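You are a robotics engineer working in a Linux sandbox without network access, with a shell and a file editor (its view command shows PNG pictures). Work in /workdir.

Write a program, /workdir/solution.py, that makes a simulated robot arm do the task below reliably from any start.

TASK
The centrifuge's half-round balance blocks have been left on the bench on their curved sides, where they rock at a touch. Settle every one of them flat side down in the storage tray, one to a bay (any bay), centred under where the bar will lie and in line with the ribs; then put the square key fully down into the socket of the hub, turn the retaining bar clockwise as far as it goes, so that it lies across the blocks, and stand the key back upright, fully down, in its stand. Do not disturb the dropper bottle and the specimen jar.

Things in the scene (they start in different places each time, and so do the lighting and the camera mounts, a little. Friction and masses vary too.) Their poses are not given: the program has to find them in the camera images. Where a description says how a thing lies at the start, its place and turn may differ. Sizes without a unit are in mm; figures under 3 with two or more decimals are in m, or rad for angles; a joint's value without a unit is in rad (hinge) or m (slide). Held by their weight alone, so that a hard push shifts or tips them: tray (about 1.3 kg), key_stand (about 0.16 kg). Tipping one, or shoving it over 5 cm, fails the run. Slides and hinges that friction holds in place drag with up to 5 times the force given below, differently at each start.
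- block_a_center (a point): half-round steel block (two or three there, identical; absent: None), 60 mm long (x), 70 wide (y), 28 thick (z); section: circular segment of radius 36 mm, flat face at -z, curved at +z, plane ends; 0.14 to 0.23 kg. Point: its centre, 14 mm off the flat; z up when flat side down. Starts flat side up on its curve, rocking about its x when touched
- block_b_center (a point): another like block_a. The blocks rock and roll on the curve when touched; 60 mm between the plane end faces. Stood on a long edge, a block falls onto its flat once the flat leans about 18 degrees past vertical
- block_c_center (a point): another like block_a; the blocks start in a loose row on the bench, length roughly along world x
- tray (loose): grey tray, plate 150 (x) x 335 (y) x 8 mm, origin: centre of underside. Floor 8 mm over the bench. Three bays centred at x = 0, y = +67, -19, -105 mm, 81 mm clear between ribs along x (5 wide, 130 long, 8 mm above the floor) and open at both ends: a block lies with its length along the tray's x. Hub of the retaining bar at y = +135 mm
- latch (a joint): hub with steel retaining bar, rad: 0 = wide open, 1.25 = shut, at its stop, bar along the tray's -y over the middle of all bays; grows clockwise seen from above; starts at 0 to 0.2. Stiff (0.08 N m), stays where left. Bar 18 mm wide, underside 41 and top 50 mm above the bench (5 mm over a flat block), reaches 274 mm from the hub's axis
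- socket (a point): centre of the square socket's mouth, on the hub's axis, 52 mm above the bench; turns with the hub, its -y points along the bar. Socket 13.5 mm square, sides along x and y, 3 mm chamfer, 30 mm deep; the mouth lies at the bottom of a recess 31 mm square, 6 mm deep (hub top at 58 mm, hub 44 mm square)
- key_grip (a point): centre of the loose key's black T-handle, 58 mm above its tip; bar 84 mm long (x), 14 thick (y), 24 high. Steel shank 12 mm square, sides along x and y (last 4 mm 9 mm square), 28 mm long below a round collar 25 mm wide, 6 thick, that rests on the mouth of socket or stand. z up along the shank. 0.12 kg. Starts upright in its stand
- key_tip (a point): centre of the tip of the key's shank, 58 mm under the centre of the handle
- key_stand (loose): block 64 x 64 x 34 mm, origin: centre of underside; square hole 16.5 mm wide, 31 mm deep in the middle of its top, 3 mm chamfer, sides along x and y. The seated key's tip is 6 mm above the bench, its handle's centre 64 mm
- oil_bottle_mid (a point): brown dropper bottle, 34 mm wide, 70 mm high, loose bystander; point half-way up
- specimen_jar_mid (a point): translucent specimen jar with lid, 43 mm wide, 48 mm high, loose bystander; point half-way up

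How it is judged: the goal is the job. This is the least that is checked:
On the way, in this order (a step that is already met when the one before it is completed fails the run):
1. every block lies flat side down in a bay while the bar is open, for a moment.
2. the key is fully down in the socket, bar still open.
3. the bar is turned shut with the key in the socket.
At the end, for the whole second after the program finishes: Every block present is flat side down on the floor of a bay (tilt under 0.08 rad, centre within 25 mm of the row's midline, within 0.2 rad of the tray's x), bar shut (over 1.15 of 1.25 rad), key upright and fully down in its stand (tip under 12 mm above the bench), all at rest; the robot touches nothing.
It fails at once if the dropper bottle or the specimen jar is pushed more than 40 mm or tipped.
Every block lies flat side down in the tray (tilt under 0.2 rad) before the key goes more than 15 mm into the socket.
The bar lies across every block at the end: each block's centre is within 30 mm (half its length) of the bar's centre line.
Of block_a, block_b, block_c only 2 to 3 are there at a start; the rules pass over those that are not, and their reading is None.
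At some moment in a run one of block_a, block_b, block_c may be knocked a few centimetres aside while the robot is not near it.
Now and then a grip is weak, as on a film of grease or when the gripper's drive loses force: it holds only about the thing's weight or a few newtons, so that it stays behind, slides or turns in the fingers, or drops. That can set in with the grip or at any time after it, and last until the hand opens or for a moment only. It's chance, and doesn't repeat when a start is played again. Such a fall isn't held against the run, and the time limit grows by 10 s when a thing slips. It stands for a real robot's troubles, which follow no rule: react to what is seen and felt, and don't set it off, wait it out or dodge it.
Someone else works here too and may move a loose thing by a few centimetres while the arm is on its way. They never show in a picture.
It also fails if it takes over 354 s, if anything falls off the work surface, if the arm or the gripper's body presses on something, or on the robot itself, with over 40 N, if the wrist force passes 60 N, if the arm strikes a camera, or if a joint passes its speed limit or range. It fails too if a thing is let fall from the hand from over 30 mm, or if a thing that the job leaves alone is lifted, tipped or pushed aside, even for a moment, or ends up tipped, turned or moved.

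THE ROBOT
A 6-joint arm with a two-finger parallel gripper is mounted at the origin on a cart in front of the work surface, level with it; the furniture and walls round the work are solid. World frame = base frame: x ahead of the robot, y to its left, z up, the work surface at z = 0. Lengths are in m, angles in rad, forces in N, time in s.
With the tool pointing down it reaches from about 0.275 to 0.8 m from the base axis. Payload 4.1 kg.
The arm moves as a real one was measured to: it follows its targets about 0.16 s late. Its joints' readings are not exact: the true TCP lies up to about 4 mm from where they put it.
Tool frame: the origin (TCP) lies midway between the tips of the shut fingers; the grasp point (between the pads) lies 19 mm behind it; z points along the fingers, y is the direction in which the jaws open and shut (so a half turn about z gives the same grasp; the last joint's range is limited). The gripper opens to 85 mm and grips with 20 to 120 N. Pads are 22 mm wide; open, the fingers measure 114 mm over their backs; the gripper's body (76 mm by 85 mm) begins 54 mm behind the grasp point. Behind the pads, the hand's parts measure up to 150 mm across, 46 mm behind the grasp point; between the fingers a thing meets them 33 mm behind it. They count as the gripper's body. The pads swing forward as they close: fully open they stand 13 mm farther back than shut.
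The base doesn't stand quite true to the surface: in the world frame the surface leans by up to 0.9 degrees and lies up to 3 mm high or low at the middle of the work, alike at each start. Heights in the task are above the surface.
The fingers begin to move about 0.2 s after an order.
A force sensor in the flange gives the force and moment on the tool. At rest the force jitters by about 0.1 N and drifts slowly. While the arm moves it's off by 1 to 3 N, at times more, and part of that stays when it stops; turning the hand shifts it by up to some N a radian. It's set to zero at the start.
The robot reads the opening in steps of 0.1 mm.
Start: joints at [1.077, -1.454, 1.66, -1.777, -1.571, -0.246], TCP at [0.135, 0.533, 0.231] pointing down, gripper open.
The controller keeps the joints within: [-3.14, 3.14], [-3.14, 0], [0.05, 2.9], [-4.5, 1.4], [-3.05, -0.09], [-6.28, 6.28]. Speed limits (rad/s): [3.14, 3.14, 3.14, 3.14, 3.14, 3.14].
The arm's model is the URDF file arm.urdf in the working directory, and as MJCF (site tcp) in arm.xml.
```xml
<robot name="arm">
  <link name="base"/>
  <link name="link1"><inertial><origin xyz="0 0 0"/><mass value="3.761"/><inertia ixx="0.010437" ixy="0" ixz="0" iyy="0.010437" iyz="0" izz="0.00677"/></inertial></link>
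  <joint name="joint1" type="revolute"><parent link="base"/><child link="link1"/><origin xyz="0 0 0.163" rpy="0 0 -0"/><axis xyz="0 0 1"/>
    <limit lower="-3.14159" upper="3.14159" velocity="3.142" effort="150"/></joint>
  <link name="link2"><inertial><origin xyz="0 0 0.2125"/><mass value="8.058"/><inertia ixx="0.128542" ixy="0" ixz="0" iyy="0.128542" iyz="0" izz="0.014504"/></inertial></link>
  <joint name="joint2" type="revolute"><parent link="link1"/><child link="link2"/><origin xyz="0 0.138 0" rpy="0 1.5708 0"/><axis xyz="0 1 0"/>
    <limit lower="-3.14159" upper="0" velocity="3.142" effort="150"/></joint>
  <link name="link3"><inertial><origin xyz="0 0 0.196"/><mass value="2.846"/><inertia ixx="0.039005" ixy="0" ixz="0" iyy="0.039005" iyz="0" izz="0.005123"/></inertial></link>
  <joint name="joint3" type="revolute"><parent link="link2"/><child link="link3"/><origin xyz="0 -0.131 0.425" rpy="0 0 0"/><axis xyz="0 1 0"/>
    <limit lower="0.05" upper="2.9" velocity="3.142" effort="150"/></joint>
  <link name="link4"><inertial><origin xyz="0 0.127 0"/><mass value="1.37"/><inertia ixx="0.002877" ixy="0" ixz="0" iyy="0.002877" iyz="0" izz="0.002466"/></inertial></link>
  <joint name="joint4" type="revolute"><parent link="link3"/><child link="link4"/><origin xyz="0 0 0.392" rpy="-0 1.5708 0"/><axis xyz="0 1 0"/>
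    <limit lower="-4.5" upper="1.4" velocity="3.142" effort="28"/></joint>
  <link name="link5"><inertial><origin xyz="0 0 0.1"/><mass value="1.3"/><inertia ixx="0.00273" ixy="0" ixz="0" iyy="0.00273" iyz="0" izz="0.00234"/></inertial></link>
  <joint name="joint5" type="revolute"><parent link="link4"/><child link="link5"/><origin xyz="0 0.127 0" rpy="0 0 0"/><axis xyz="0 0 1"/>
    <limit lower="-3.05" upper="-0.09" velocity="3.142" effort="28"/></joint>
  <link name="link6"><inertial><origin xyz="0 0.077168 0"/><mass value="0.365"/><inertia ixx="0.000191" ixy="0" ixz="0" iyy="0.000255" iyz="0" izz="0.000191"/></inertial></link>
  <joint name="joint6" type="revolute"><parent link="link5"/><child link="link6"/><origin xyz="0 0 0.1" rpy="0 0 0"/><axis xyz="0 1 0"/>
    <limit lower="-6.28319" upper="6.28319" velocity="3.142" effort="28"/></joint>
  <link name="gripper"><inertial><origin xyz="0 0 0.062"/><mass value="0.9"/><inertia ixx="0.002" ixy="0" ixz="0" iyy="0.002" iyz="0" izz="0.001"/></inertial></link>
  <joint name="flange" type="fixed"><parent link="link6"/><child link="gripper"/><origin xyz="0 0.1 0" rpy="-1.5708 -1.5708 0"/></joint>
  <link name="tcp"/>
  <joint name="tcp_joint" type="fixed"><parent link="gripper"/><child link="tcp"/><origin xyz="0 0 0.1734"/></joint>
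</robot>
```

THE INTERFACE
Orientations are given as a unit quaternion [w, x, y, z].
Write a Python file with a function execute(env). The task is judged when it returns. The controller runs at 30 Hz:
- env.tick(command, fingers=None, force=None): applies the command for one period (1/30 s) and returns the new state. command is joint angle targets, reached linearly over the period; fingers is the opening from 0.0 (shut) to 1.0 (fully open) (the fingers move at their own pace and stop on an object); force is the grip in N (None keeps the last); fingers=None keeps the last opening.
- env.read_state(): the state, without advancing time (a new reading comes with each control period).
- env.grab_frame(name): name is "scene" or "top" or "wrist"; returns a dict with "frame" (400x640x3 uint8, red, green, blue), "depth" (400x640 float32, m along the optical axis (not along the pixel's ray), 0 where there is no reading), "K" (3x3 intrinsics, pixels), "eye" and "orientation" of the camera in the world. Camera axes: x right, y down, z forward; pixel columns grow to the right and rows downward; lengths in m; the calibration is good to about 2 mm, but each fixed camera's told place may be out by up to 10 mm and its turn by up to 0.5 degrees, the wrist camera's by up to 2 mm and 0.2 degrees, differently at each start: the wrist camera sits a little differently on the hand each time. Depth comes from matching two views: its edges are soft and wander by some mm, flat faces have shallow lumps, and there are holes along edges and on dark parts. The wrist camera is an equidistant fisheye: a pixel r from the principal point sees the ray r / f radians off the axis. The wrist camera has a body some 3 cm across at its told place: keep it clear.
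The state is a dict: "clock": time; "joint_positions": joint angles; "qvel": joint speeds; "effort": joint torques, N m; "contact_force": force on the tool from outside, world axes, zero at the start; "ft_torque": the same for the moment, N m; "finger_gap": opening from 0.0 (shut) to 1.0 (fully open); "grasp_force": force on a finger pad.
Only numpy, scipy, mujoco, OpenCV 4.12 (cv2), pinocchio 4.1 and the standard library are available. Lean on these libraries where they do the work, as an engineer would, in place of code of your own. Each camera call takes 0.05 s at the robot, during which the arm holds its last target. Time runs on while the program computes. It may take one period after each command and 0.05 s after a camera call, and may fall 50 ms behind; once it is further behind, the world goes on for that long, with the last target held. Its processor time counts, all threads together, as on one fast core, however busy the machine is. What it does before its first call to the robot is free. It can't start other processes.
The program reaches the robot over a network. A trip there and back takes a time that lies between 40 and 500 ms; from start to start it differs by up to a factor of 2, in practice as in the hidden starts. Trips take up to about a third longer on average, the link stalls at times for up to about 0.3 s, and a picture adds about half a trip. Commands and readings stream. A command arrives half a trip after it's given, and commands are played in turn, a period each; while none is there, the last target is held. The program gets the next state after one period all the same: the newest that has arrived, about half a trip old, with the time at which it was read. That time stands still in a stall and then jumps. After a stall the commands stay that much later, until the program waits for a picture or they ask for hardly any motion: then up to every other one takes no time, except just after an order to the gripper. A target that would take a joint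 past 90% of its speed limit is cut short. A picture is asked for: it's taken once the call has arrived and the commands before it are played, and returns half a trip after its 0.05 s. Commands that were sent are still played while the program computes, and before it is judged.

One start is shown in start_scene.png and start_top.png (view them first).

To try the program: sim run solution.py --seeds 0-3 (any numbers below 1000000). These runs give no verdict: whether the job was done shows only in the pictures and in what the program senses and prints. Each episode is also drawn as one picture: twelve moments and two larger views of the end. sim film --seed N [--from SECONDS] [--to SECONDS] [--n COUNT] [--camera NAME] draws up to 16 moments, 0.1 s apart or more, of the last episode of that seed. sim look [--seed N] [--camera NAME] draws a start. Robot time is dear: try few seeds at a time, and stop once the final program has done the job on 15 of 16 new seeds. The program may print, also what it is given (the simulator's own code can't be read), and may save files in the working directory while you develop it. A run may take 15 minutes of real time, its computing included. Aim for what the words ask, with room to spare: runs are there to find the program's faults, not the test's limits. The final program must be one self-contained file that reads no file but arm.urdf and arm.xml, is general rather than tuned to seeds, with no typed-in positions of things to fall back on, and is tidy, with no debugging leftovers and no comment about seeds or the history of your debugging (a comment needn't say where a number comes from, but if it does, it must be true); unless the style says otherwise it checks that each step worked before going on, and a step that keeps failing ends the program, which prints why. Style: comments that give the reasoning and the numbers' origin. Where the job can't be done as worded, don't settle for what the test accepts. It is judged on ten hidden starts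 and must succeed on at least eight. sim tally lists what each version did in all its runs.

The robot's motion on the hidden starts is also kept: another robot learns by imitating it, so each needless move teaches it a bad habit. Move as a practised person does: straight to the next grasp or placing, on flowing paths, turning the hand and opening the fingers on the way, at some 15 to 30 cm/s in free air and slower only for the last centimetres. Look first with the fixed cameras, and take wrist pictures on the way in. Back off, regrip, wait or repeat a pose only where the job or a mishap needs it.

```bash
cd /workdir; ls -la; cat arm.xml; sim --help; nproc; python3 -V
```

View /workdir/start_scene.png

View /workdir/start_top.png

```text
total 668
drwxr-xr-x  3 agent agent   4096 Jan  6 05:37 .
drwxr-xr-x 23 root  root    4096 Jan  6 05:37 ..
-rw-r--r--  1 agent agent   2853 Jan  1  1970 arm.urdf
-rw-r--r--  1 agent agent   1908 Jan  1  1970 arm.xml
drwxr-xr-x  2 agent agent   4096 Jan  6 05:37 pics
-rw-r--r--  1 agent agent 389041 Jan  1  1970 start_scene.png
-rw-r--r--  1 agent agent 272640 Jan  1  1970 start_top.png
<mujoco model="arm">
  <compiler angle="radian" eulerseq="XYZ"/>
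  <worldbody>
    <body name="link1" pos="0 0 0.163" euler="0 0 -0">
      <joint name="joint1" axis="0 0 1" range="-3.14159 3.14159" armature="2.92"/>
      <inertial pos="0 0 0" mass="3.761" fullinertia="0.010437 0.010437 0.00677 0 0 0"/>
      <body name="link2" pos="0 0.138 0" euler="0 1.5708 0">
        <joint name="joint2" axis="0 1 0" range="-3.14159 0" armature="2.92"/>
        <inertial pos="0 0 0.2125" mass="8.058" fullinertia="0.128542 0.128542 0.014504 0 0 0"/>
        <body name="link3" pos="0 -0.131 0.425" euler="0 0 0">
          <joint name="joint3" axis="0 1 0" range="0.05 2.9" armature="2.59"/>
          <inertial pos="0 0 0.196" mass="2.846" fullinertia="0.039005 0.039005 0.005123 0 0 0"/>
          <body name="link4" pos="0 0 0.392" euler="-0 1.5708 0">
            <joint name="joint4" axis="0 1 0" range="-4.5 1.4" armature="0.302"/>
            <inertial pos="0 0.127 0" mass="1.37" fullinertia="0.002877 0.002877 0.002466 0 0 0"/>
            <body name="link5" pos="0 0.127 0" euler="0 0 0">
              <joint name="joint5" axis="0 0 1" range="-3.05 -0.09" armature="0.297"/>
              <inertial pos="0 0 0.1" mass="1.3" fullinertia="0.00273 0.00273 0.00234 0 0 0"/>
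              <body name="link6" pos="0 0 0.1" euler="0 0 0">
                <joint name="joint6" axis="0 1 0" range="-6.28319 6.28319" armature="0.292"/>
                <inertial pos="0 0.077168 0" mass="0.365" fullinertia="0.000191 0.000255 0.000191 0 0 0"/>
                <body name="gripper" pos="0 0.1 0" euler="-1.5708 -1.5708 0">
                  <inertial pos="0 0 0.062" mass="0.9" diaginertia="0.002 0.002 0.001"/>
                  <site name="tcp" pos="0 0 0.1734"/>
                </body>
              </body>
            </body>
          </body>
        </body>
      </body>
    </body>
  </worldbody>
</mujoco>usage: sim [-h] {run,look,film,tally} ...

positional arguments:
  {run,look,film,tally}

options:
  -h, --help            show this help message and exit
4
Python 3.13.15
```

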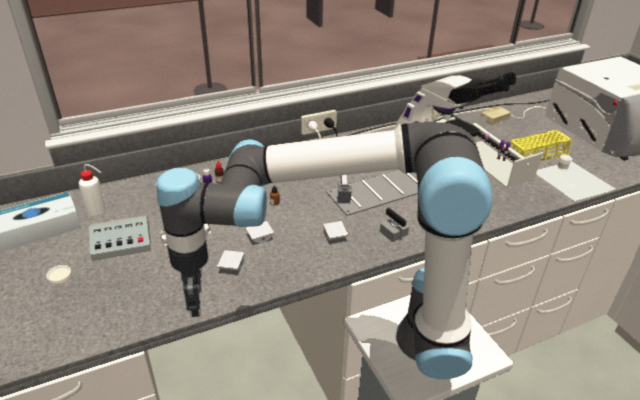

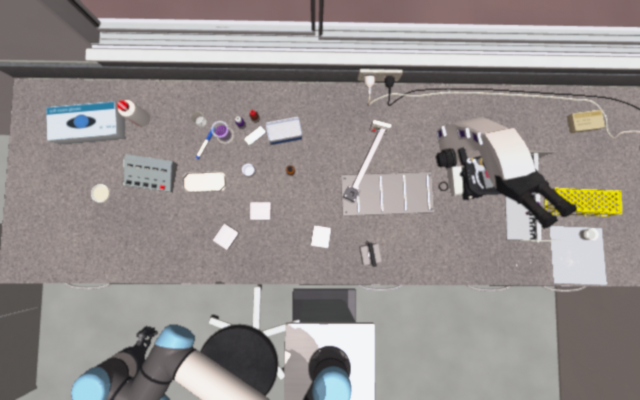

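```bash
cd /workdir; for c in run look film tally; do sim $c --help; done; ls pics; sim tally; python3 -c "import matplotlib; print('mpl')"; python3 -c "import PIL; print('pil')"; pip list 2>/dev/null
```

```text
usage: sim run [-h] [--seeds SEEDS] [--film] program

positional arguments:
  program

options:
  -h, --help     show this help message and exit
  --seeds SEEDS
  --film
usage: sim look [-h] [--seed SEED] [--camera CAMERA]

options:
  -h, --help       show this help message and exit
  --seed SEED
  --camera CAMERA
usage: sim film [-h] [--seed SEED] [--from START] [--to STOP] [--n N]
                [--camera CAMERA]

options:
  -h, --help       show this help message and exit
  --seed SEED
  --from START
  --to STOP
  --n N
  --camera CAMERA
usage: sim tally [-h] [program]

positional arguments:
  program

options:
  -h, --help  show this help message and exit
no runs yet
pil
Traceback (most recent call last):
  File "<string>", line 1, in <module>
    import matplotlib; print('mpl')
    ^^^^^^^^^^^^^^^^^
ModuleNotFoundError: No module named 'matplotlib'
```

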